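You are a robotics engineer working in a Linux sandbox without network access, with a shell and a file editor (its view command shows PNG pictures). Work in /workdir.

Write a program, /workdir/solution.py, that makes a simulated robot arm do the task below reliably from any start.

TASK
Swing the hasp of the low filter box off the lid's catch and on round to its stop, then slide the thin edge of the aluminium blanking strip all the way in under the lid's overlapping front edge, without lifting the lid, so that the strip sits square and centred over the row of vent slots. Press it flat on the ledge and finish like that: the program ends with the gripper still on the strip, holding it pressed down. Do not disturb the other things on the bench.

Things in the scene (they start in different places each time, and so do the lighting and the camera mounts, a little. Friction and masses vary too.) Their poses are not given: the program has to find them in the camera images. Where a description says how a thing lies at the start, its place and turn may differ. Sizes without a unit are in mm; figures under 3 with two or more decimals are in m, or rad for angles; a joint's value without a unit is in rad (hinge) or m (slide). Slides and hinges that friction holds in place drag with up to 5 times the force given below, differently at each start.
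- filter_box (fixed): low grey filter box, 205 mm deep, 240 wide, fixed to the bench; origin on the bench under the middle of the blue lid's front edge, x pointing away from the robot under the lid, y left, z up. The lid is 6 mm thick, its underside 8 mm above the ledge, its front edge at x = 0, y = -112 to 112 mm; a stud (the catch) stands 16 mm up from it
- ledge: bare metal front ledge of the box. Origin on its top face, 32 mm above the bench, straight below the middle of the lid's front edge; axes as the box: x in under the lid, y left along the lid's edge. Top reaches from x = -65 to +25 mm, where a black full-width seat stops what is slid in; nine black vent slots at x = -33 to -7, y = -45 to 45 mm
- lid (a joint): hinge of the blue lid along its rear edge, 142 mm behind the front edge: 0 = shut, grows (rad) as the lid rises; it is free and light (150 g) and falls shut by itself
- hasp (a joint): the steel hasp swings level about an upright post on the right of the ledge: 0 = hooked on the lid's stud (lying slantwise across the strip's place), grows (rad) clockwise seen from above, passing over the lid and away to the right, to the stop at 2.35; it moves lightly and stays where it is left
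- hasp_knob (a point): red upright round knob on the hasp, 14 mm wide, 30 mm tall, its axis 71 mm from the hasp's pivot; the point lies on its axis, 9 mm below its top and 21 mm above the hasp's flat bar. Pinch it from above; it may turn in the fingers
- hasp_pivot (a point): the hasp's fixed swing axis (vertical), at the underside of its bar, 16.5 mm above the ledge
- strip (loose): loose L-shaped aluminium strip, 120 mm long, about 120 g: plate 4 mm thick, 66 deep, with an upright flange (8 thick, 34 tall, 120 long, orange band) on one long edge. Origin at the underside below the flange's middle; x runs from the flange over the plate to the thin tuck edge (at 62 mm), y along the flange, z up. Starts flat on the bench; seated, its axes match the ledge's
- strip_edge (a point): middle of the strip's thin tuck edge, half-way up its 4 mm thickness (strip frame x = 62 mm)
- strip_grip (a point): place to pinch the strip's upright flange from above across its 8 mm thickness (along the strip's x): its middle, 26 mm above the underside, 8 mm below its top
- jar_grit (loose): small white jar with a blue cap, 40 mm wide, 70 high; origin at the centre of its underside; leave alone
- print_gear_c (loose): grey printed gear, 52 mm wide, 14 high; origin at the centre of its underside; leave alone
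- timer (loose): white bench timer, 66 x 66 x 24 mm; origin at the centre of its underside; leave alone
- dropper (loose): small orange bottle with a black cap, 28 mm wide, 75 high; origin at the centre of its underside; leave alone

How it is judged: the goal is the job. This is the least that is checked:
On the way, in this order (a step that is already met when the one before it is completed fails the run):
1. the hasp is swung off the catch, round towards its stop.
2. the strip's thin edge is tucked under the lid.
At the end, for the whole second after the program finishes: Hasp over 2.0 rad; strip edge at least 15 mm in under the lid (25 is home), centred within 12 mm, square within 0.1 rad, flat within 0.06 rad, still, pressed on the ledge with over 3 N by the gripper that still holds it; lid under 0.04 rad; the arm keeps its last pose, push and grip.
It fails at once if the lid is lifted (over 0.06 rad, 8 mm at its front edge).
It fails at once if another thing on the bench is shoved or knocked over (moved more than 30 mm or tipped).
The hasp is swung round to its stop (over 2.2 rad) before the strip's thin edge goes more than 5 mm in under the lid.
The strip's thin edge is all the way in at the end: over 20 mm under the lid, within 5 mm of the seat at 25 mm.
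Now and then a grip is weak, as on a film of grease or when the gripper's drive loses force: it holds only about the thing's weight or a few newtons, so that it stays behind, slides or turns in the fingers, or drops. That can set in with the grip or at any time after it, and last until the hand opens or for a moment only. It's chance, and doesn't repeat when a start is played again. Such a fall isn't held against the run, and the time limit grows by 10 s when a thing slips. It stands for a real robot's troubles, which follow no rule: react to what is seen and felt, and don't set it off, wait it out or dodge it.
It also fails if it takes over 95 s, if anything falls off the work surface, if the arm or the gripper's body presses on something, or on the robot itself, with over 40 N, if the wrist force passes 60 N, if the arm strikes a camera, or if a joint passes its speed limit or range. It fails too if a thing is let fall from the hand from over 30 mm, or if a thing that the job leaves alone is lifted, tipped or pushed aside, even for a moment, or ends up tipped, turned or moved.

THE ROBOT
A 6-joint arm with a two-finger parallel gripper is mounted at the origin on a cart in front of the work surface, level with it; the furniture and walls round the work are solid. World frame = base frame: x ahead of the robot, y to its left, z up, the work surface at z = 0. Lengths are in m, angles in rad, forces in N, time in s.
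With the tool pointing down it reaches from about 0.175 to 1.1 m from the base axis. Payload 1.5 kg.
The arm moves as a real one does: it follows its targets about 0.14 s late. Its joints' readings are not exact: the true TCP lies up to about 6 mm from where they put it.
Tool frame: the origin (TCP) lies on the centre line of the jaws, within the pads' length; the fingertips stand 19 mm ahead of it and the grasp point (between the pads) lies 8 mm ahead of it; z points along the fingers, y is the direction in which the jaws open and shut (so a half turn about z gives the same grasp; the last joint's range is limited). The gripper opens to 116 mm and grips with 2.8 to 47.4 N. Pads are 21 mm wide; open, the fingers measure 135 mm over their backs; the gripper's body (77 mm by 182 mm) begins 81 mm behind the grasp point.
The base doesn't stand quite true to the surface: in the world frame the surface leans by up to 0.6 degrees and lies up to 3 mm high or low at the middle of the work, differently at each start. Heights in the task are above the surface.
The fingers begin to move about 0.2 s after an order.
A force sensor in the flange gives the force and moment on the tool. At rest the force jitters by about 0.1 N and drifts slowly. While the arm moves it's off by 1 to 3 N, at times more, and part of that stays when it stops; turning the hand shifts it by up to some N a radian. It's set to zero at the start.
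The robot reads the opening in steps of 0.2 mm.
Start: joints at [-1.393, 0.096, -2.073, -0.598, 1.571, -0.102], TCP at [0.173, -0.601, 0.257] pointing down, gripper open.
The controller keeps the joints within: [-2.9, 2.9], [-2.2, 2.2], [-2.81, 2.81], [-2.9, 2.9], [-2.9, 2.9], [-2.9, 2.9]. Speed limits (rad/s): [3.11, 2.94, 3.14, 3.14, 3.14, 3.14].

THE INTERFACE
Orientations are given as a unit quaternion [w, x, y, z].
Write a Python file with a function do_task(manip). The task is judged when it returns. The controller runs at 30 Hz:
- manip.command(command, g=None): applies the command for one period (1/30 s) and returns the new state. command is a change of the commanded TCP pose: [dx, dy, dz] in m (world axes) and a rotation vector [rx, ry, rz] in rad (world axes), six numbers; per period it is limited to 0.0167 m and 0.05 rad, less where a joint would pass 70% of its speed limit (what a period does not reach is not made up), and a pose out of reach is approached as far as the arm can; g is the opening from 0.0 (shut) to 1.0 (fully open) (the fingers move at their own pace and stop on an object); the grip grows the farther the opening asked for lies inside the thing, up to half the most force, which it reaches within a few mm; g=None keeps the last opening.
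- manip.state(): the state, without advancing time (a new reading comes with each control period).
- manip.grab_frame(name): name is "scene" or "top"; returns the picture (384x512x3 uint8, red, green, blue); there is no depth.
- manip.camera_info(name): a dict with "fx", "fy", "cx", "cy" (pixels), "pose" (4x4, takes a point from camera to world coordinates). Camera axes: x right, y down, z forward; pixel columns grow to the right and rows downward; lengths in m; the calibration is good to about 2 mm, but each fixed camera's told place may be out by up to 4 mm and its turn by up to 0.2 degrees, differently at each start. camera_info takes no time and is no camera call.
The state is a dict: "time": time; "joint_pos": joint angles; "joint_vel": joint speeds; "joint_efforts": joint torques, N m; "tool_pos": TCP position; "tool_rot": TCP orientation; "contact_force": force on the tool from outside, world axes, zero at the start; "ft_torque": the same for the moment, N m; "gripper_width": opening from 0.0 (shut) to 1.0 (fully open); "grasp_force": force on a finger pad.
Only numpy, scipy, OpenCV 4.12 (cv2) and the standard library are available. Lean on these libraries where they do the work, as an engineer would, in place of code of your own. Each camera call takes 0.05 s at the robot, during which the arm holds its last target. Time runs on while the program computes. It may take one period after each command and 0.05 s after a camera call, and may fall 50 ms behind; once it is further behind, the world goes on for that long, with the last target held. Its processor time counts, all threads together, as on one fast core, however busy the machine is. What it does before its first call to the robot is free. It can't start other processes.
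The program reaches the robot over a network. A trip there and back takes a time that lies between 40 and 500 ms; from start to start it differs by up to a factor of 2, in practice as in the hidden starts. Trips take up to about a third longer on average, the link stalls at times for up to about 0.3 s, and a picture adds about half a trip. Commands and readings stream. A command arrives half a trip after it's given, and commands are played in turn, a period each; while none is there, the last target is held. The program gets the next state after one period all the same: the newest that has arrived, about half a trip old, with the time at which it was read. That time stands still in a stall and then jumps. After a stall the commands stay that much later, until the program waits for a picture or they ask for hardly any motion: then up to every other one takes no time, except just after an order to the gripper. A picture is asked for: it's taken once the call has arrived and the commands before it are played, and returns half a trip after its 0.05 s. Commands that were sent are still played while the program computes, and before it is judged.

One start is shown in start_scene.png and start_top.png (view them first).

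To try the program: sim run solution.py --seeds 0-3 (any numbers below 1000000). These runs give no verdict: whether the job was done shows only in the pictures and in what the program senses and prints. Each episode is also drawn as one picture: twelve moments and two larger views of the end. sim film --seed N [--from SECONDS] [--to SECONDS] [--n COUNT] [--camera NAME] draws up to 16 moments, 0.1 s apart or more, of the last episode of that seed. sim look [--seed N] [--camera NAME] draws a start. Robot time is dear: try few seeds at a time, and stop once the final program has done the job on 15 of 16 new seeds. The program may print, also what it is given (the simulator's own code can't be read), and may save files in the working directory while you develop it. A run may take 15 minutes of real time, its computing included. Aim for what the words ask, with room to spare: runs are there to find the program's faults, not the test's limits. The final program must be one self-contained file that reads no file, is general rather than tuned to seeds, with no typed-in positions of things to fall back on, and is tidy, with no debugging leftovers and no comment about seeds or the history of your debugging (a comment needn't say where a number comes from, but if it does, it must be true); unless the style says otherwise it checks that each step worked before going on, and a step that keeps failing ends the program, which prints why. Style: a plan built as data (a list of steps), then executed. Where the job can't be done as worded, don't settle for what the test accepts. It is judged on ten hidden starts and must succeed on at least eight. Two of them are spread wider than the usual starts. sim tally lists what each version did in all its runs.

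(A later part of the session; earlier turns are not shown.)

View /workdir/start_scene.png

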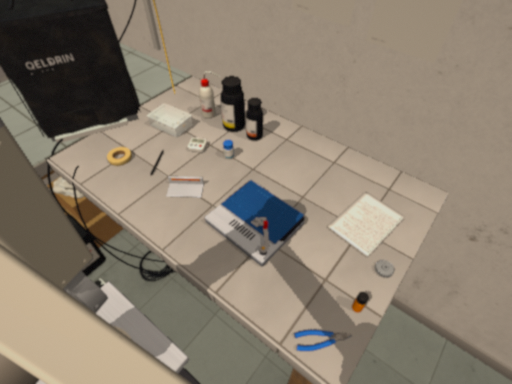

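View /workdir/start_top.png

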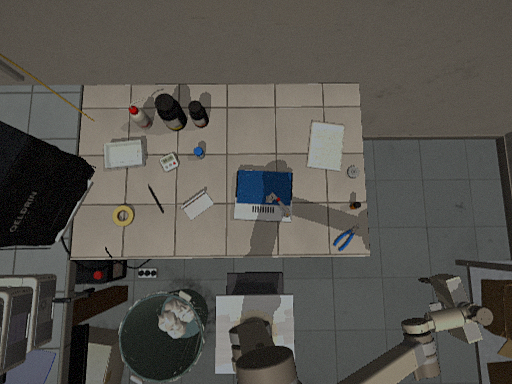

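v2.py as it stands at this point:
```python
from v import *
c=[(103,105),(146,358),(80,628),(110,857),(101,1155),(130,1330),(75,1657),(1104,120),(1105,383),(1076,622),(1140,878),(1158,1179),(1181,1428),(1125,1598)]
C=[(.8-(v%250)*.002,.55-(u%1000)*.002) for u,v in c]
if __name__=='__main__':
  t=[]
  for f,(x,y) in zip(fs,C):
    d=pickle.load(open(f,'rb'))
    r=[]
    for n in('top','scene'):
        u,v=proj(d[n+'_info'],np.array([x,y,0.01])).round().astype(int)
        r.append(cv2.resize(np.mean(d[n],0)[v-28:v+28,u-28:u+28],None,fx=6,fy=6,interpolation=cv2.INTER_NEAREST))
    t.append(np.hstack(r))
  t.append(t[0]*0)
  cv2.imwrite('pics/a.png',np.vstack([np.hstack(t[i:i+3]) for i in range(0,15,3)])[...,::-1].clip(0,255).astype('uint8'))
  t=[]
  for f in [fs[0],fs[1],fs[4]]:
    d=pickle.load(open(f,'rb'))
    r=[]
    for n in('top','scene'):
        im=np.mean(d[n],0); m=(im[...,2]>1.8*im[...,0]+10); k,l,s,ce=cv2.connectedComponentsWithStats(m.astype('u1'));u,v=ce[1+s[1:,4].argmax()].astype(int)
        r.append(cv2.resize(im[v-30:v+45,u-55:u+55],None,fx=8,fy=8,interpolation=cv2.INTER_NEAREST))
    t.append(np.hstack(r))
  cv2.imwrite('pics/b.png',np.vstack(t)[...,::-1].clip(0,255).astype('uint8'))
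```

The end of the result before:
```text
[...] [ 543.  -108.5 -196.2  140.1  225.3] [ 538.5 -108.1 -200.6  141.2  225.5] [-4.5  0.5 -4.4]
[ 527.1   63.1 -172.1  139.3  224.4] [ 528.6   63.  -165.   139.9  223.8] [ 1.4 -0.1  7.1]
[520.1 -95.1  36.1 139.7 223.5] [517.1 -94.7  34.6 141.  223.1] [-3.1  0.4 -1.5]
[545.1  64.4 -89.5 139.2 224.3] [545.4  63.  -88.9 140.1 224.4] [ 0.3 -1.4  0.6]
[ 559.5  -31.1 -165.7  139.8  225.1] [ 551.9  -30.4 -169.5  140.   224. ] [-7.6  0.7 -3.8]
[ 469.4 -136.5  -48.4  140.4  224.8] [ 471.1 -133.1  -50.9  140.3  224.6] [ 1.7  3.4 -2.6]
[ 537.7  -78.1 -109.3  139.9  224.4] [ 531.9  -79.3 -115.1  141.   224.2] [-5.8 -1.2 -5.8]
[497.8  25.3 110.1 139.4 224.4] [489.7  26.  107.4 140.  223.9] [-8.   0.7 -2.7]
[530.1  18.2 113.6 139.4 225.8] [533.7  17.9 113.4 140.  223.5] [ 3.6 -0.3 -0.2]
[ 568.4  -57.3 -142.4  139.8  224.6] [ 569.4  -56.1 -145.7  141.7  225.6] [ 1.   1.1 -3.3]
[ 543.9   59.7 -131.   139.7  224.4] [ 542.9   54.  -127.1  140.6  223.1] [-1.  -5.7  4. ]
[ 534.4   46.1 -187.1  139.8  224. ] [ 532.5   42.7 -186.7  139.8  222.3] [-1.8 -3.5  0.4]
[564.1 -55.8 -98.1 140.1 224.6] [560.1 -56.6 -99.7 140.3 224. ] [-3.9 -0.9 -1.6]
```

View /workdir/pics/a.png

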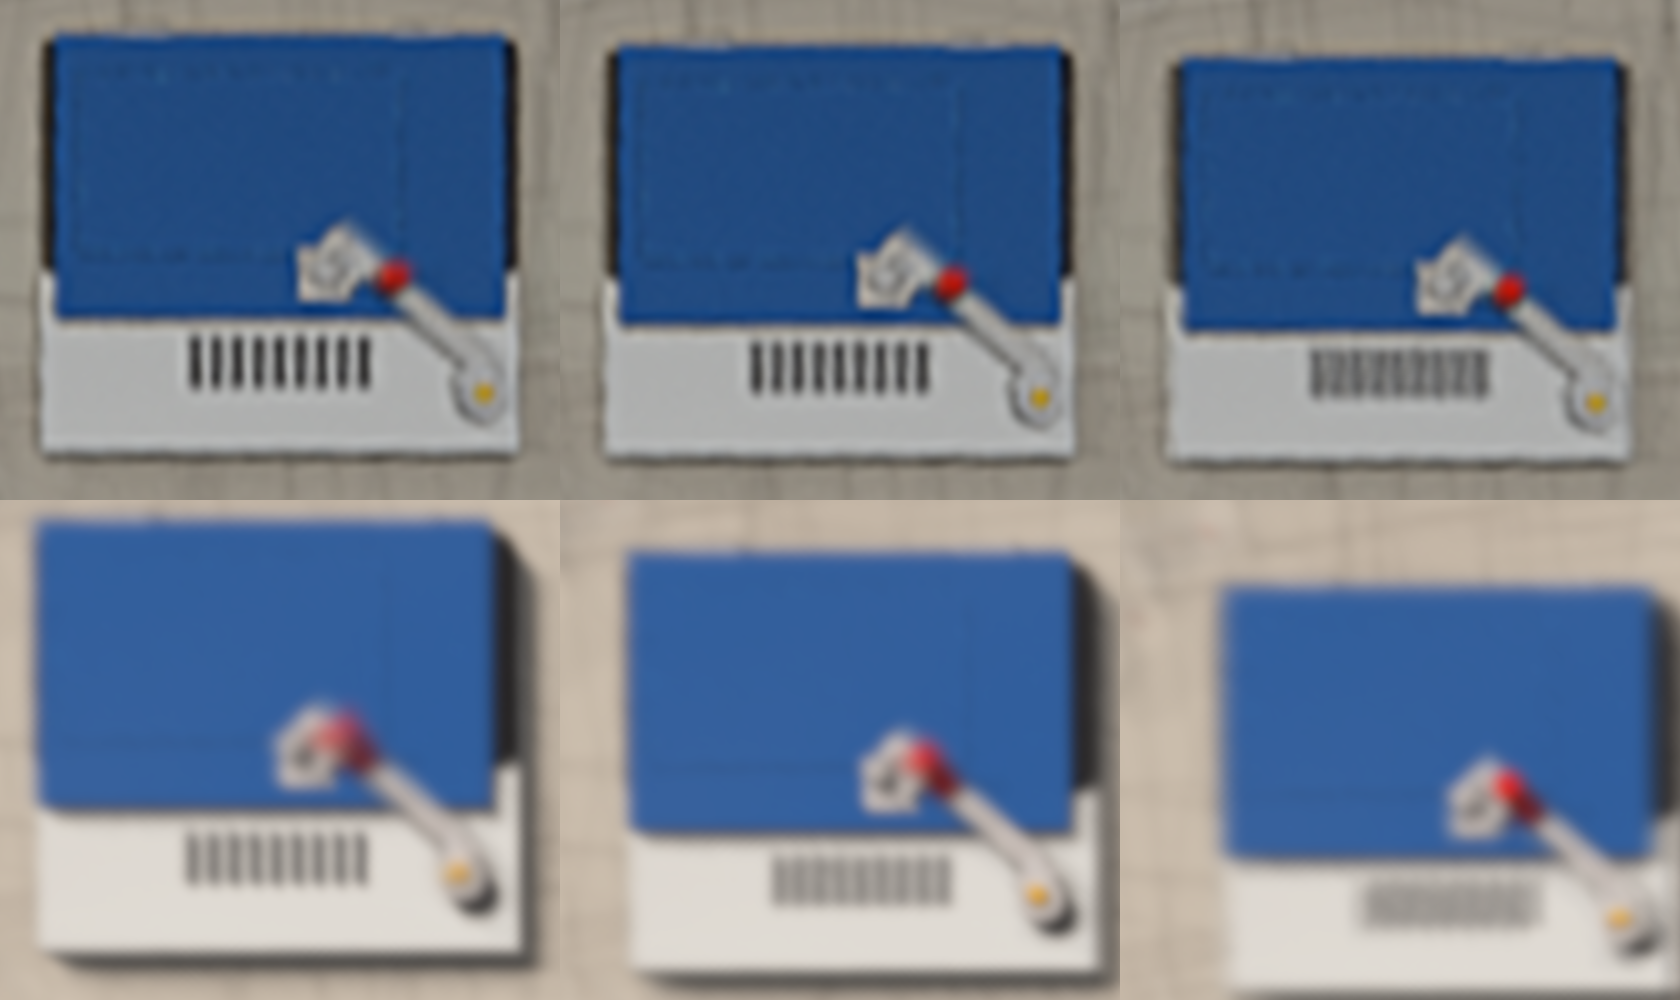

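```bash
cd /workdir; cat > vis.py <<'E'
import cv2
import numpy as np
from scipy.ndimage import map_coordinates, maximum_filter
from scipy.optimize import least_squares, minimize
from scipy.spatial.transform import Rotation

# ---------------------------------------------------------------- dimensions (m, rad)
LEDGE_Z = 0.032                      # ledge top above the bench
LID_Z = 0.046                        # lid top above the bench
LID_DEPTH, LID_WIDTH = 0.140, 0.224
BOX_X, BOX_HALF_WIDTH = (-0.065, 0.142), 0.120
SEAT_X = 0.025
PIVOT_CAP_Z = 0.056                  # brass cap on the hasp's post
KNOB_Z, KNOB_TOP_Z = 0.073, 0.082
KNOB_RADIUS, KNOB_WIDTH = 0.071, 0.014
HASP_TRAVEL = 2.35
STRIP_EDGE_X, STRIP_HALF_LENGTH, PLATE_Z = 0.062, 0.060, 0.004
FLANGE_HALF, FLANGE_Z, STRIP_GRIP_Z = 0.004, 0.034, 0.026


class StepFailed(Exception):
    """A step did not have the effect it should have had."""


def wrap(angle):
    return (angle + np.pi) % (2 * np.pi) - np.pi


def heading(angle):
    return np.array([np.cos(angle), np.sin(angle), 0.0])


class Frame:
    """A rigid placement: origin and yaw, with an optional pitch and roll."""

    def __init__(self, x, y, z, yaw, pitch=0.0, roll=0.0):
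        self.origin = np.array([x, y, z], float)
        self.yaw, self.pitch, self.roll = yaw, pitch, roll
        self.matrix = Rotation.from_euler("ZYX", [yaw, pitch, roll]).as_matrix()

    def to_world(self, points):
        return np.asarray(points, float) @ self.matrix.T + self.origin

    def to_local(self, points):
        return (np.asarray(points, float) - self.origin) @ self.matrix


# ---------------------------------------------------------------- vision
class Camera:
    """A pinhole camera with its latest picture."""

    def __init__(self, name, info):
        self.name = name
        self.focal = np.array([info["fx"], info["fy"]])
        self.centre = np.array([info["cx"], info["cy"]])
        pose = np.array(info["pose"], float)
        self.axes, self.position = pose[:3, :3], pose[:3, 3]
        self.image = None

    def project(self, points):
        local = (points - self.position) @ self.axes
        return local[..., :2] / local[..., 2:] * self.focal + self.centre

    def on_plane(self, pixels, z):
        """Where the rays through the pixels meet the level plane at height z."""
        xy = (np.asarray(pixels, float) - self.centre) / self.focal
        rays = np.concatenate([xy, np.ones_like(xy[..., :1])], -1) @ self.axes.T
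        return self.position + rays * (z - self.position[2]) / rays[..., 2:]

    def sample(self, channel, points):
        """Values of a picture-sized array at a 2-D grid of world points."""
        uv = self.project(points).astype(np.float32)
        return cv2.remap(channel, uv[..., 0], uv[..., 1], cv2.INTER_LINEAR,
                         borderMode=cv2.BORDER_REPLICATE)


def grid(xs, ys, z):
    x, y = np.meshgrid(xs, ys, indexing="ij")
    return np.stack([x, y, np.full_like(x, z)], -1)


def fit_lid(camera):
    """(x, y, yaw) of the box from the outline of its blue lid in one camera."""
    blue = camera.image[..., 2] - camera.image[..., 0]
    mask = (blue > 0.12 * (camera.image.sum(2) + 20)).astype(np.uint8)
    count, labels = cv2.connectedComponents(cv2.morphologyEx(mask, cv2.MORPH_OPEN, np.ones((3, 3))))
    best = None
    for label in range(1, count):
        points = camera.on_plane(np.argwhere(labels == label)[:, ::-1], LID_Z)
        centre, size, angle = cv2.minAreaRect(points[:, :2].astype(np.float32))
        misfit = abs(min(size) - LID_DEPTH) + abs(max(size) - LID_WIDTH)
        if best is None or misfit < best[0]:
            best = misfit, centre, np.radians(angle) + (np.pi / 2 if size[0] > size[1] else 0)
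    if best is None or best[0] > 0.04:
        raise StepFailed(f"no blue lid in the {camera.name} picture")
    lid = Frame(*best[1], LID_Z, wrap(2 * best[2]) / 2)

    across = np.linspace(-0.012, 0.012, 49)
    outline = []
    for normal, reach, span in (((1, 0), LID_DEPTH / 2, 0.10), ((-1, 0), LID_DEPTH / 2, 0.10),
                                ((0, 1), LID_WIDTH / 2, 0.06), ((0, -1), LID_WIDTH / 2, 0.06)):
        normal = np.array([*normal, 0.0])
        side = normal * reach + np.outer(np.linspace(-span, span, 41), np.cross(normal, [0, 0, 1]))
        profile = camera.sample(blue, lid.to_world(side[:, None] + np.outer(across, normal)))
        outside = profile[:, -8:].mean(1, keepdims=True)
        step = profile[:, :8].mean(1, keepdims=True) - outside
        share = ((profile - outside) / np.maximum(step, 1)).clip(0, 1).mean(1)
        points = lid.to_world(side + np.outer((share - 0.5) * np.ptp(across), normal))
        outline += [(p, normal, reach) for p in points[step[:, 0] > 0.7 * np.median(step)]]
    points, normals, reaches = map(np.array, zip(*outline))

    def misses(p):
        return (Frame(p[0], p[1], LID_Z, p[2]).to_local(points) * normals).sum(1) - reaches

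    x, y, yaw = least_squares(misses, [*lid.origin[:2], lid.yaw], loss="soft_l1", f_scale=0.001).x
    return np.array([*(np.array([x, y, 0]) - LID_DEPTH / 2 * heading(yaw))[:2], yaw])
E
cat > p2.py <<'E'
from vis import *
import pickle,glob,time
def load(f):
    d=pickle.load(open(f,'rb'));cams=[]
    for n in('top','scene'):
        c=Camera(n,d[n+'_info']);c.image=np.mean(d[n][:2],0).astype('f4');cams.append(c)
    fits=np.array([fit_lid(c) for c in cams]);m=fits.mean(0)
    for c,ft in zip(cams,fits): c.position[:2]+=m[:2]-ft[:2]
    return cams,Frame(m[0],m[1],0,m[2])
fs=sorted(glob.glob('data/g_*.pkl'))

# edges: (start,end)
L=STRIP_HALF_LENGTH
def search(cams,box,z0=0.):
    res=.003
    xs=np.arange(-.5,.5,res); out=[]
    centre=np.array([.62,.08,0])
    logs=[cv2.GaussianBlur(np.log(c.image+20),(0,0),.7 if c.name=='top' else .3) for c in cams]
    planes={}
    for c,lg in zip(cams,logs):
        for z in(PLATE_Z,FLANGE_Z):
            planes[c.name,z]=c.sample(lg,grid(xs,xs,z0+z)+centre)
    return planes
if __name__=='__main__':
  for f in fs:
    cams,box=load(f);print(box.origin,box.yaw)
E
python3 p2.py | head -3
```

```text
[ 0.56340764 -0.03981605  0.        ] 0.18022688393593905
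[ 0.54114864 -0.1084909   0.        ] -0.1970722638754266
[0.52761272 0.06309645 0.        ] -0.16859887927626957
```

```bash
cd /workdir; cat > vis2.py <<'E'
from vis import *

def line(start, end, count=14):
    return np.linspace(start, end, count)


X_AXIS, Y_AXIS, Z_AXIS = np.eye(3)
_L = STRIP_HALF_LENGTH - 0.004
# Edges of the strip: points, direction, and the side of the flange they are seen from (0: any).
STRIP_EDGES = [
    (line([STRIP_EDGE_X, -_L, 0.003], [STRIP_EDGE_X, _L, 0.003]), Y_AXIS, 0),
    (line([0.016, STRIP_HALF_LENGTH, 0.003], [0.058, STRIP_HALF_LENGTH, 0.003]), X_AXIS, 0),
    (line([0.016, -STRIP_HALF_LENGTH, 0.003], [0.058, -STRIP_HALF_LENGTH, 0.003]), X_AXIS, 0),
    (line([-FLANGE_HALF, -_L, FLANGE_Z], [-FLANGE_HALF, _L, FLANGE_Z]), Y_AXIS, 0),
    (line([FLANGE_HALF, -_L, FLANGE_Z], [FLANGE_HALF, _L, FLANGE_Z]), Y_AXIS, 0),
    (line([-FLANGE_HALF, -_L, 0], [-FLANGE_HALF, _L, 0]), Y_AXIS, -1),
    (line([FLANGE_HALF, -_L, PLATE_Z], [FLANGE_HALF, _L, PLATE_Z]), Y_AXIS, 1),
]

def strength(g): return g/(g+0.02)

def candidates(cams, box, z0=0., count=12):
    res = 0.003
    xs, ys = np.arange(0.28, 0.92, res), np.arange(-0.55, 0.62, res)
    maps = []
    for c in cams:
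        lg = np.log(c.image + 20)
        per = []
        for z in (0.003, FLANGE_Z):
            plane = cv2.GaussianBlur(c.sample(lg, grid(xs, ys, z0 + z)), (0, 0), 1.0)
            gx, gy = cv2.Sobel(plane, -1, 0, 1, scale=1 / 8), cv2.Sobel(plane, -1, 1, 0, scale=1 / 8)
            per.append([(gx * gx).mean(2), (gx * gy).mean(2), (gy * gy).mean(2)])
        maps.append(per)
    def along(J, a):
        c, s = np.float32(np.cos(a)), np.float32(np.sin(a))
        g = np.sqrt(np.maximum(c * c * J[0] + 2 * c * s * J[1] + s * s * J[2], 0))
        t = np.sqrt(np.maximum(s * s * J[0] - 2 * c * s * J[1] + c * c * J[2], 0))
        return strength(np.maximum(g - t, 0))
    def gather(img, pts, yaw):
        off = np.rint(Frame(0, 0, 0, yaw).to_world(pts)[:, :2] / res).astype(int) + 32
        pad = cv2.copyMakeBorder(img, 32, 32, 32, 32, cv2.BORDER_CONSTANT)
        h, w = img.shape
        acc = np.zeros_like(img)
        for i, j in off: acc += pad[i:i + h, j:j + w]
        return acc / len(off)
    busy = sum(strength(np.sqrt(m[0][0] + m[0][2])) for m in maps[:1])
    inner = grid(np.linspace(0.022, 0.050, 4), np.linspace(-0.045, 0.045, 9), 0).reshape(-1, 3)
    best = np.full(busy.shape, -99, 'f4'); arg = np.zeros_like(best)
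    for yaw in np.arange(0, 2 * np.pi, np.pi / 30):
        lo = sum(along(m[0], yaw) for m in maps) / 2
        en = sum(along(m[0], yaw + np.pi / 2) for m in maps) / 2
        hi = sum(along(m[1], yaw) for m in maps) / 2
        E = STRIP_EDGES
        s = (np.log(gather(lo, E[0][0], yaw) + .05) + np.log(gather(en, E[1][0], yaw) + .05) + np.log(gather(en, E[2][0], yaw) + .05)
             + np.log(gather(hi, np.r_[E[3][0], E[4][0]], yaw) + .05) - 5 * gather(busy, inner, yaw))
        arg[s > best] = yaw; best = np.maximum(best, s)
    pk = np.argwhere(best == maximum_filter(best, 7))
    pk = pk[np.argsort(-best[tuple(pk.T)])][:count]
    return [(best[i, j], xs[i], ys[j], arg[i, j]) for i, j in pk]
E
cat > p3.py <<'E'
from vis2 import *
from p2 import load,fs
import time
from v2 import C
for f,c0 in zip(fs,C):
    cams,box=load(f);t=time.time();cs=candidates(cams,box,count=5)
    print('%.2f'%(time.time()-t),' | '.join('%s%.2f %.3f %.3f %3.0f'%('*' if np.hypot(x+.03*np.cos(a)-c0[0],y+.03*np.sin(a)-c0[1])<.025 else ' ',s,x,y,np.degrees(a)) for s,x,y,a in cs))
E
OMP_NUM_THREADS=1 python3 p3.py
```

```text
0.25 *-3.04 0.586 0.371 276 | *-3.44 0.589 0.299  90 |  -3.55 0.520 -0.379   0 |  -4.03 0.820 0.260 114 |  -4.17 0.796 0.326 288
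0.25 *-2.34 0.553 0.245  30 |  -3.27 0.679 -0.163 354 |  -3.98 0.601 -0.316 270 | *-3.98 0.607 0.275 210 |  -3.98 0.595 -0.250 270
0.26 *-2.70 0.547 0.419 264 | *-3.05 0.538 0.347  84 |  -3.74 0.679 0.167   6 |  -3.97 0.805 0.404 336 |  -4.20 0.679 0.395   6
0.25  -3.04 0.673 -0.172   0 | *-3.27 0.574 0.299  72 |  -3.50 0.736 -0.172 180 |  -4.12 0.814 0.263  96 |  -4.28 0.460 -0.256   0
0.24 *-2.51 0.496 0.374 252 | *-2.85 0.475 0.308  72 |  -3.76 0.514 0.443 174 |  -3.77 0.517 -0.424 180 |  -4.06 0.823 0.305 252
0.25 *-2.40 0.646 0.263 108 | *-3.18 0.622 0.332 288 |  -3.45 0.598 -0.319 270 |  -3.56 0.814 0.179 270 |  -3.58 0.598 -0.385  90
0.25 *-2.57 0.508 0.422 222 | *-3.02 0.454 0.374  42 |  -3.47 0.682 0.404   0 |  -3.66 0.601 -0.322 270 |  -3.69 0.601 -0.388  90
0.25 *-2.39 0.544 0.314  66 |  -2.51 0.676 -0.169   0 |  -3.58 0.598 -0.385  90 |  -3.69 0.598 -0.316 270 |  -3.72 0.742 -0.169 180
0.26 *-2.71 0.532 0.311  90 |  -3.39 0.601 -0.388  90 |  -3.43 0.601 0.239 180 |  -3.72 0.688 0.185 276 |  -3.82 0.598 -0.328 270
0.25 *-1.99 0.580 0.410 210 | *-2.50 0.523 0.371  36 |  -4.15 0.814 0.266  96 |  -4.21 0.691 -0.484  90 |  -4.35 0.817 0.410 102
0.25 *-2.23 0.565 0.290 222 | *-2.85 0.514 0.242  42 |  -4.36 0.370 -0.418 270 |  -4.52 0.676 -0.253 174 |  -4.55 0.817 0.413 336
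0.25 *-1.92 0.454 0.203 114 | *-3.70 0.424 0.263 300 |  -3.96 0.592 -0.379 174 |  -4.07 0.598 0.479 180 |  -4.07 0.694 -0.481  90
0.25 *-2.56 0.472 0.164 138 | *-2.84 0.418 0.212 318 |  -2.97 0.583 0.494 276 |  -3.55 0.592 -0.388  90 |  -3.61 0.592 -0.325 270
0.25 *-2.04 0.604 0.269  96 | *-3.18 0.598 0.335 276 |  -3.74 0.367 -0.475  90 |  -4.06 0.379 -0.418 270 |  -4.19 0.379 -0.478  90
```

```bash
cd /workdir; cat > vis3.py <<'E'
from vis2 import *
import itertools
BAND=[0.020,0.030,0.055]
TOP, SIDE, END, BANDL = 1,2,3,4
def cuboid(low, high, side=SIDE, faces='xyz'):
    out=[]
    for axis in range(3):
        if 'xyz'[axis] not in faces: continue
        a,b=(axis+1)%3,(axis+2)%3
        for sign,bound in((-1,low),(1,high)):
            q=np.tile(np.array(bound,float),(4,1))
            q[:,a]=[low[a],high[a],high[a],low[a]];q[:,b]=[low[b],low[b],high[b],high[b]]
            out.append((q,sign*np.eye(3)[axis],(side,END,TOP)[axis]))
    return out
def model():
    H=STRIP_HALF_LENGTH
    f=(cuboid([-FLANGE_HALF,-H,0],[STRIP_EDGE_X,H,PLATE_Z])+cuboid([-FLANGE_HALF,-H,PLATE_Z],[FLANGE_HALF,H,FLANGE_Z])
       +cuboid([-FLANGE_HALF-.0003,-BAND[2],BAND[0]],[FLANGE_HALF+.0003,BAND[2],BAND[1]],BANDL,'x'))
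    return [np.array(a) for a in zip(*f)]
FACES=model()
BLUR={'top':.45,'scene':.95}
SS=6
class Patch:
    def __init__(self,cam,frame):
        self.cam=cam
        uv=cam.project(frame.to_world(FACES[0].reshape(-1,3)))
        self.lo=np.maximum(uv.min(0).astype(int)-7,0);hi=uv.max(0).astype(int)+9
        self.image=cam.image[self.lo[1]:hi[1],self.lo[0]:hi[0]]
        al=self.render(frame).sum(2)
        out=(al<.03).astype('f4')
        self.used=cv2.dilate((al>.3).astype('u1'),np.ones((5,5)))>0
        num=sum(w*cv2.GaussianBlur(self.image*out[...,None],(0,0),s) for s,w in((1.5,1),(8,1e-3)))
        den=sum(w*cv2.GaussianBlur(out,(0,0),s) for s,w in((1.5,1),(8,1e-3)))
        self.bg=(num/den[...,None].clip(1e-9))[self.used]
        self.pix=self.image[self.used]
        self.scale=self.pix.mean()
    def render(self,frame):
        h,w=self.image.shape[:2]
        lab=np.zeros((h*SS,w*SS),'u1')
        eye=frame.to_local(self.cam.position)
        uv=np.rint(((self.cam.project(frame.to_world(FACES[0]))-self.lo+.5)*SS-.5)*16).astype('i4')
        for q,l in zip(uv[(vis:=((eye-FACES[0][:,0])*FACES[1]).sum(1)>0)],FACES[2][vis]):
            cv2.fillConvexPoly(lab,q,1<<(int(l)-1),cv2.LINE_8,4)
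        a=cv2.merge([cv2.resize(cv2.compare(lab,1<<k,cv2.CMP_EQ),(w,h),interpolation=cv2.INTER_AREA) for k in range(4)])
        return cv2.GaussianBlur(a.astype('f4')/255,(0,0),BLUR[self.cam.name])
    def resid(self,frame):
        a=self.render(frame)[self.used]
        y=self.pix-(1-a.sum(1,keepdims=True))*self.bg
        prior=np.outer([1,.5,.5,.5],self.bg.mean(0));prior[3]*=[1.2,.7,.4]
        self.col=np.linalg.solve(a.T@a+.3*np.eye(4),a.T@y+.3*prior)
        self.fit=self.pix-(y-a@self.col)
        return (y-a@self.col).ravel()/self.scale
def refine(cams,p,z0=0.,rounds=2):
    p=np.array(p,float);st=np.array([.001,.001,.015])
    mk=lambda p:Frame(p[0],p[1],z0,p[2])
    for _ in range(rounds):
        P=[Patch(c,mk(p)) for c in cams]
        f=lambda p:np.concatenate([q.resid(mk(p)) for q in P])
        def jac(p): r=f(p);return np.stack([(f(p+d)-r)/d.sum() for d in np.diag(st)],1)
        p=least_squares(f,p,jac,x_scale=st*3,loss='soft_l1',f_scale=.04,max_nfev=5,ftol=2e-3).x
    P=[Patch(c,mk(p)) for c in cams]
    sc=[]
    for q in P:
        r=q.resid(mk(p));r0=(q.pix-q.bg).ravel()/q.scale
        sc.append(np.log((np.abs(r0).mean())/(np.abs(r).mean())))
    return p,sc,P
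E
cat > p3.py <<'E'
from vis3 import *
from p2 import load,fs
import time
from v2 import C
T=[]
for f,c0 in zip(fs,C):
    cams,box=load(f);t=time.time();cs=candidates(cams,box,count=4)
    R=[(s,)+refine(cams,(x,y,a)) for s,x,y,a in cs]
    print('%.2f'%(time.time()-t),' | '.join('%s%.2f (%.2f %.2f) %.3f %.3f %3.0f'%('*' if np.hypot(x+.03*np.cos(a)-c0[0],y+.03*np.sin(a)-c0[1])<.025 else ' ',s,*sc,x,y,np.degrees(a)) for s,(x,y,a),sc,P in R))
    s,p,sc,P=max(R,key=lambda r:sum(r[2])); r=[]
    for q in P:
        m=q.image.copy();m[q.used]=q.fit
        r+=[cv2.resize(a,(240,240),interpolation=0) for a in(q.image,m)]
    T.append(np.hstack(r))
cv2.imwrite('pics/a.png',np.hstack([np.vstack(T[:7]),np.vstack(T[7:14])])[...,::-1].clip(0,255).astype('u1'))
E
OMP_NUM_THREADS=1 python3 p3.py
```

View /workdir/pics/a.png

```text
0.44 *-3.04 (0.96 1.50) 0.588 0.371 273 | *-3.44 (0.64 1.24) 0.593 0.305  93 |  -3.55 (0.37 0.69) 0.530 -0.382  -1 |  -4.03 (1.00 1.01) 0.821 0.258 122
0.44 *-2.34 (1.44 1.53) 0.554 0.245  31 |  -3.27 (1.01 0.82) 0.686 -0.160 348 |  -3.98 (0.80 1.13) 0.593 -0.316 271 | *-3.98 (1.20 -0.02) 0.609 0.277 211
0.43 *-2.70 (1.16 1.63) 0.544 0.417 266 | *-3.05 (0.93 1.48) 0.538 0.350  85 |  -3.74 (0.34 0.11) 0.694 0.168  17 |  -3.97 (1.35 1.27) 0.808 0.406 332
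0.45  -3.04 (1.05 0.18) 0.677 -0.164   0 | *-3.27 (1.04 1.79) 0.577 0.299  75 |  -3.50 (0.49 0.68) 0.746 -0.172 179 |  -4.12 (0.71 1.02) 0.809 0.260  91
0.44 *-2.51 (1.10 1.75) 0.495 0.374 253 | *-2.85 (0.73 1.65) 0.476 0.311  73 |  -3.76 (0.59 0.23) 0.516 0.443 174 |  -3.77 (-0.11 -0.09) 0.521 -0.428 179
0.44 *-2.40 (1.30 1.37) 0.644 0.264 108 | *-3.18 (0.32 0.85) 0.618 0.336 291 |  -3.45 (0.68 1.02) 0.591 -0.315 270 |  -3.56 (0.65 0.86) 0.800 0.181 282
0.43 *-2.57 (0.99 1.67) 0.507 0.420 220 | *-3.02 (0.76 1.79) 0.456 0.377  39 |  -3.47 (0.70 0.30) 0.681 0.403   2 |  -3.66 (0.72 0.87) 0.599 -0.317 270
0.45 *-2.39 (1.32 1.93) 0.546 0.314  69 |  -2.51 (0.94 0.33) 0.680 -0.159  -9 |  -3.58 (0.47 0.95) 0.593 -0.384  90 |  -3.69 (0.79 1.13) 0.593 -0.317 270
0.43 *-2.71 (1.27 2.10) 0.528 0.312  86 |  -3.39 (1.03 1.45) 0.600 -0.385  93 |  -3.43 (0.95 1.47) 0.599 0.242 180 |  -3.72 (0.42 1.08) 0.710 0.184 280
0.41 *-1.99 (1.20 1.87) 0.579 0.409 213 | *-2.50 (0.95 1.70) 0.525 0.373  34 |  -4.15 (0.87 1.01) 0.807 0.261  90 |  -4.21 (0.26 0.58) 0.706 -0.482  90
0.47 *-2.23 (1.21 1.38) 0.563 0.290 224 | *-2.85 (0.94 1.54) 0.518 0.242  45 |  -4.36 (0.70 1.45) 0.369 -0.422 270 |  -4.52 (0.90 1.05) 0.673 -0.253 174
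0.48 *-1.92 (1.33 2.02) 0.451 0.205 112 | *-3.70 (0.41 0.73) 0.425 0.272 294 |  -3.96 (0.50 0.85) 0.590 -0.376 167 |  -4.07 (0.39 0.13) 0.597 0.480 178
0.42 *-2.56 (0.82 1.29) 0.474 0.165 139 | *-2.84 (0.97 1.69) 0.420 0.210 320 |  -2.97 (1.32 0.55) 0.581 0.488 280 |  -3.55 (0.55 0.10) 0.596 -0.383  91
0.53 *-2.04 (1.42 1.88) 0.605 0.269  98 | *-3.18 (1.15 0.10) 0.597 0.335 275 |  -3.74 (0.97 1.58) 0.376 -0.474  96 |  -4.06 (1.20 1.96) 0.375 -0.423 270
```

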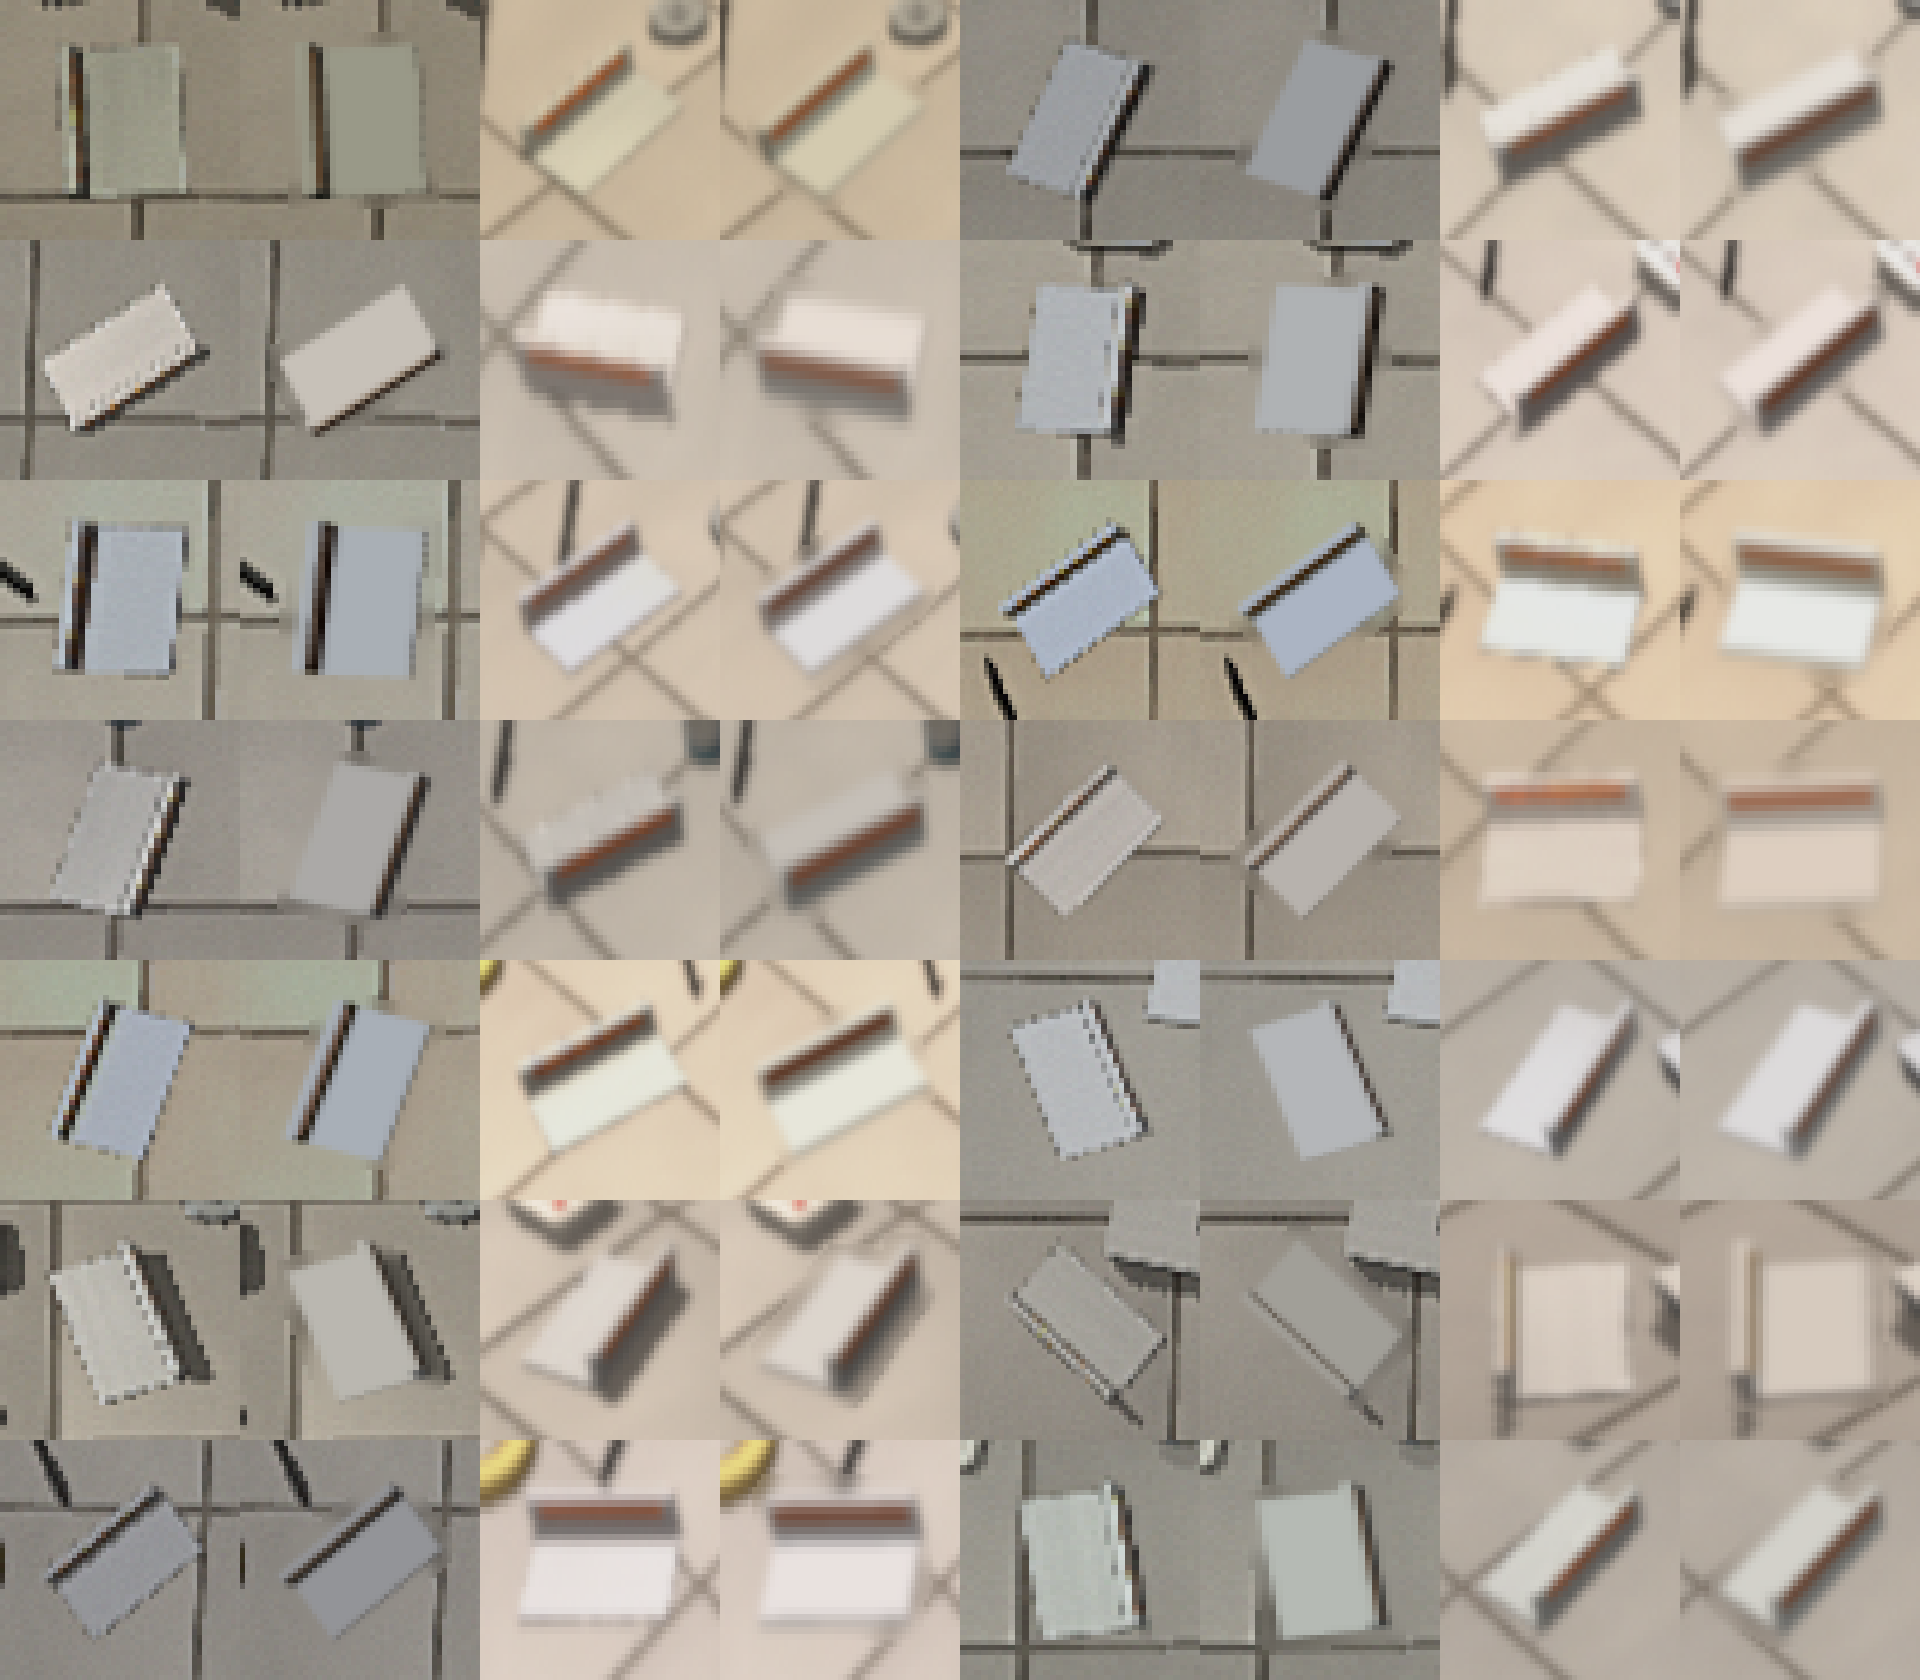

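```bash
cd /workdir; cat > exp_body.py <<'E'
import pickle,time
LOG=[];PICS=[]
class Arm:
    def __init__(s,m):
        s.m=m;s.st=m.state();s.p=s.st['tool_pos'].copy();s.R=Rotation.from_quat(s.st['tool_rot'],scalar_first=True);s.tag=''
        s.yaw=np.arctan2(*s.R.as_matrix()[1::-1,0])
    def step(s,p,yaw,g=None):
        R=Rotation.from_euler('xz',[np.pi,yaw])
        s.st=s.m.command(np.r_[p-s.p,(R*s.R.inv()).as_rotvec()],g);s.p=np.array(p);s.R=R;s.yaw=yaw
        LOG.append(dict(s.st,cmd=s.p.copy(),yaw=yaw,tag=s.tag))
    def path(s,f,T):
        n=int(T*30)+1
        for t in np.arange(1,n+1)/n: s.step(*f(t*t*(3-2*t)))
    def move(s,p,yaw=None,v=.25,g=None):
        yaw=s.yaw if yaw is None else yaw;p0,y0=s.p.copy(),s.yaw;p=np.array(p)
        if g is not None:s.step(p0,y0,g)
        s.path(lambda t:(p0+t*(p-p0),y0+t*(yaw-y0)),max(np.linalg.norm(p-p0)/v,abs(yaw-y0)/.9,.4))
    def wait(s,T,g=None):
        for i in range(int(T*30)):s.step(s.p,s.yaw,g)
    def guard(s,d,dist,v,F):
        f0=s.st['contact_force'];d=np.array(d)
        for i in range(int(dist/v*30)):
            s.step(s.p+d*v/30,s.yaw)
            if (f0-s.st['contact_force'])@d>F:return True
def do_task(m):
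    try: run(m)
    finally: pickle.dump((LOG,PICS),open('data/e_%d.pkl'%int(time.time()*1000),'wb'))
def run(m):
    cams=[Camera(n,m.camera_info(n)) for n in('top','scene')]
    a=Arm(m)
    def snap():
        for c in cams:c.image=m.grab_frame(c.name).astype('f4')
        PICS.append((a.tag,a.p.copy(),a.yaw,a.st,[(c.name,m.camera_info(c.name),c.image.astype('u1')) for c in cams]))
    snap()
    fits=np.array([fit_lid(c) for c in cams]);mm=fits.mean(0)
    for c,ft in zip(cams,fits): c.position[:2]+=mm[:2]-ft[:2]
    box=Frame(mm[0],mm[1],0,mm[2])
    R=[(s,)+refine(cams,(x,y,t)) for s,x,y,t in candidates(cams,box,count=4)]
    _,sp,_,_=max(R,key=lambda r:r[0]+2*sum(r[2]));print(mm,sp)
    piv=box.to_world([-.038,-.1,0]);f0=box.yaw+.70
    K=lambda f,z:piv+.071*heading(f)+[0,0,z]
    p0=a.p.copy();y0=a.yaw;p1=K(f0,.2);a.tag='go'
    r0,r1=np.hypot(*p0[:2]),np.hypot(*p1[:2]);a0,a1=np.arctan2(p0[1],p0[0]),np.arctan2(p1[1],p1[0])
    a.step(a.p,a.yaw,.4)
    a.path(lambda t:((r0+t*(r1-r0))*heading(a0+t*(a1-a0))+[0,0,p0[2]+t*t*(p1[2]-p0[2])],y0+t*(f0-y0)),3)
    a.move(K(f0,.115));a.wait(.6);a.tag='hover';snap()
    a.move(K(f0,.085),v=.05);a.wait(.6);snap();a.tag='pinch';a.wait(1.5,.0135/.116);snap()
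    a.tag='swing';a.path(lambda t:(K(f0-2.3*t,.085),f0-2.3*t),4);a.wait(.6);a.tag='stop'
    for t in np.linspace(0,.15,45):
        a.step(K(f0-2.3-t,.085),f0-2.3-t)
        if np.linalg.norm(a.st['contact_force'][:2])>10:break
    a.wait(.6);snap();a.tag='rel';a.wait(.8,.35);a.move(a.p+[0,0,.06])
    S=Frame(sp[0],sp[1],0,sp[2]);psi=wrap(2*(S.yaw+np.pi/2-box.yaw))/2+box.yaw
    a.tag='tostrip';a.move(S.to_world([0,0,.14]),psi);a.move(S.to_world([0,0,.034]),v=.1);a.wait(.6);snap()
    a.tag='grip';a.wait(1.5,0.);snap();a.tag='lift';a.move(a.p+[0,0,.06],v=.1);a.wait(.6);snap()
    a.tag='carry';a.move(box.to_world([-.078,0,.094]),psi+wrap(box.yaw-S.yaw));a.wait(.6);snap()
    a.move(box.to_world([-.078,0,.078]));a.wait(.6);a.tag='down';a.guard([0,0,-1],.025,.004,3);a.wait(1);snap()
    a.tag='in';a.guard(heading(box.yaw),.03,.015,12);a.guard(heading(box.yaw),.022,.004,6);a.wait(1);snap()
E
cat vis.py <(tail -n +2 vis2.py) <(tail -n +2 vis3.py) exp_body.py > exp.py; sim run exp.py --seeds 1
```

```text
seed 1: ran (47.42 s, 0.7 s of it while the program computed)
  peaks (forces smoothed over 0.04 s; joint_speed as a share of its limit): {'wrist_N': 52.64, 'joint_speed': 0.6}
  printed:
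    [ 0.5634091  -0.03979713  0.18037868] [0.58767766 0.37068394 4.77338001]
seed 1 drawn, picture: /workdir/pics/film_15_1.png
1 run
```

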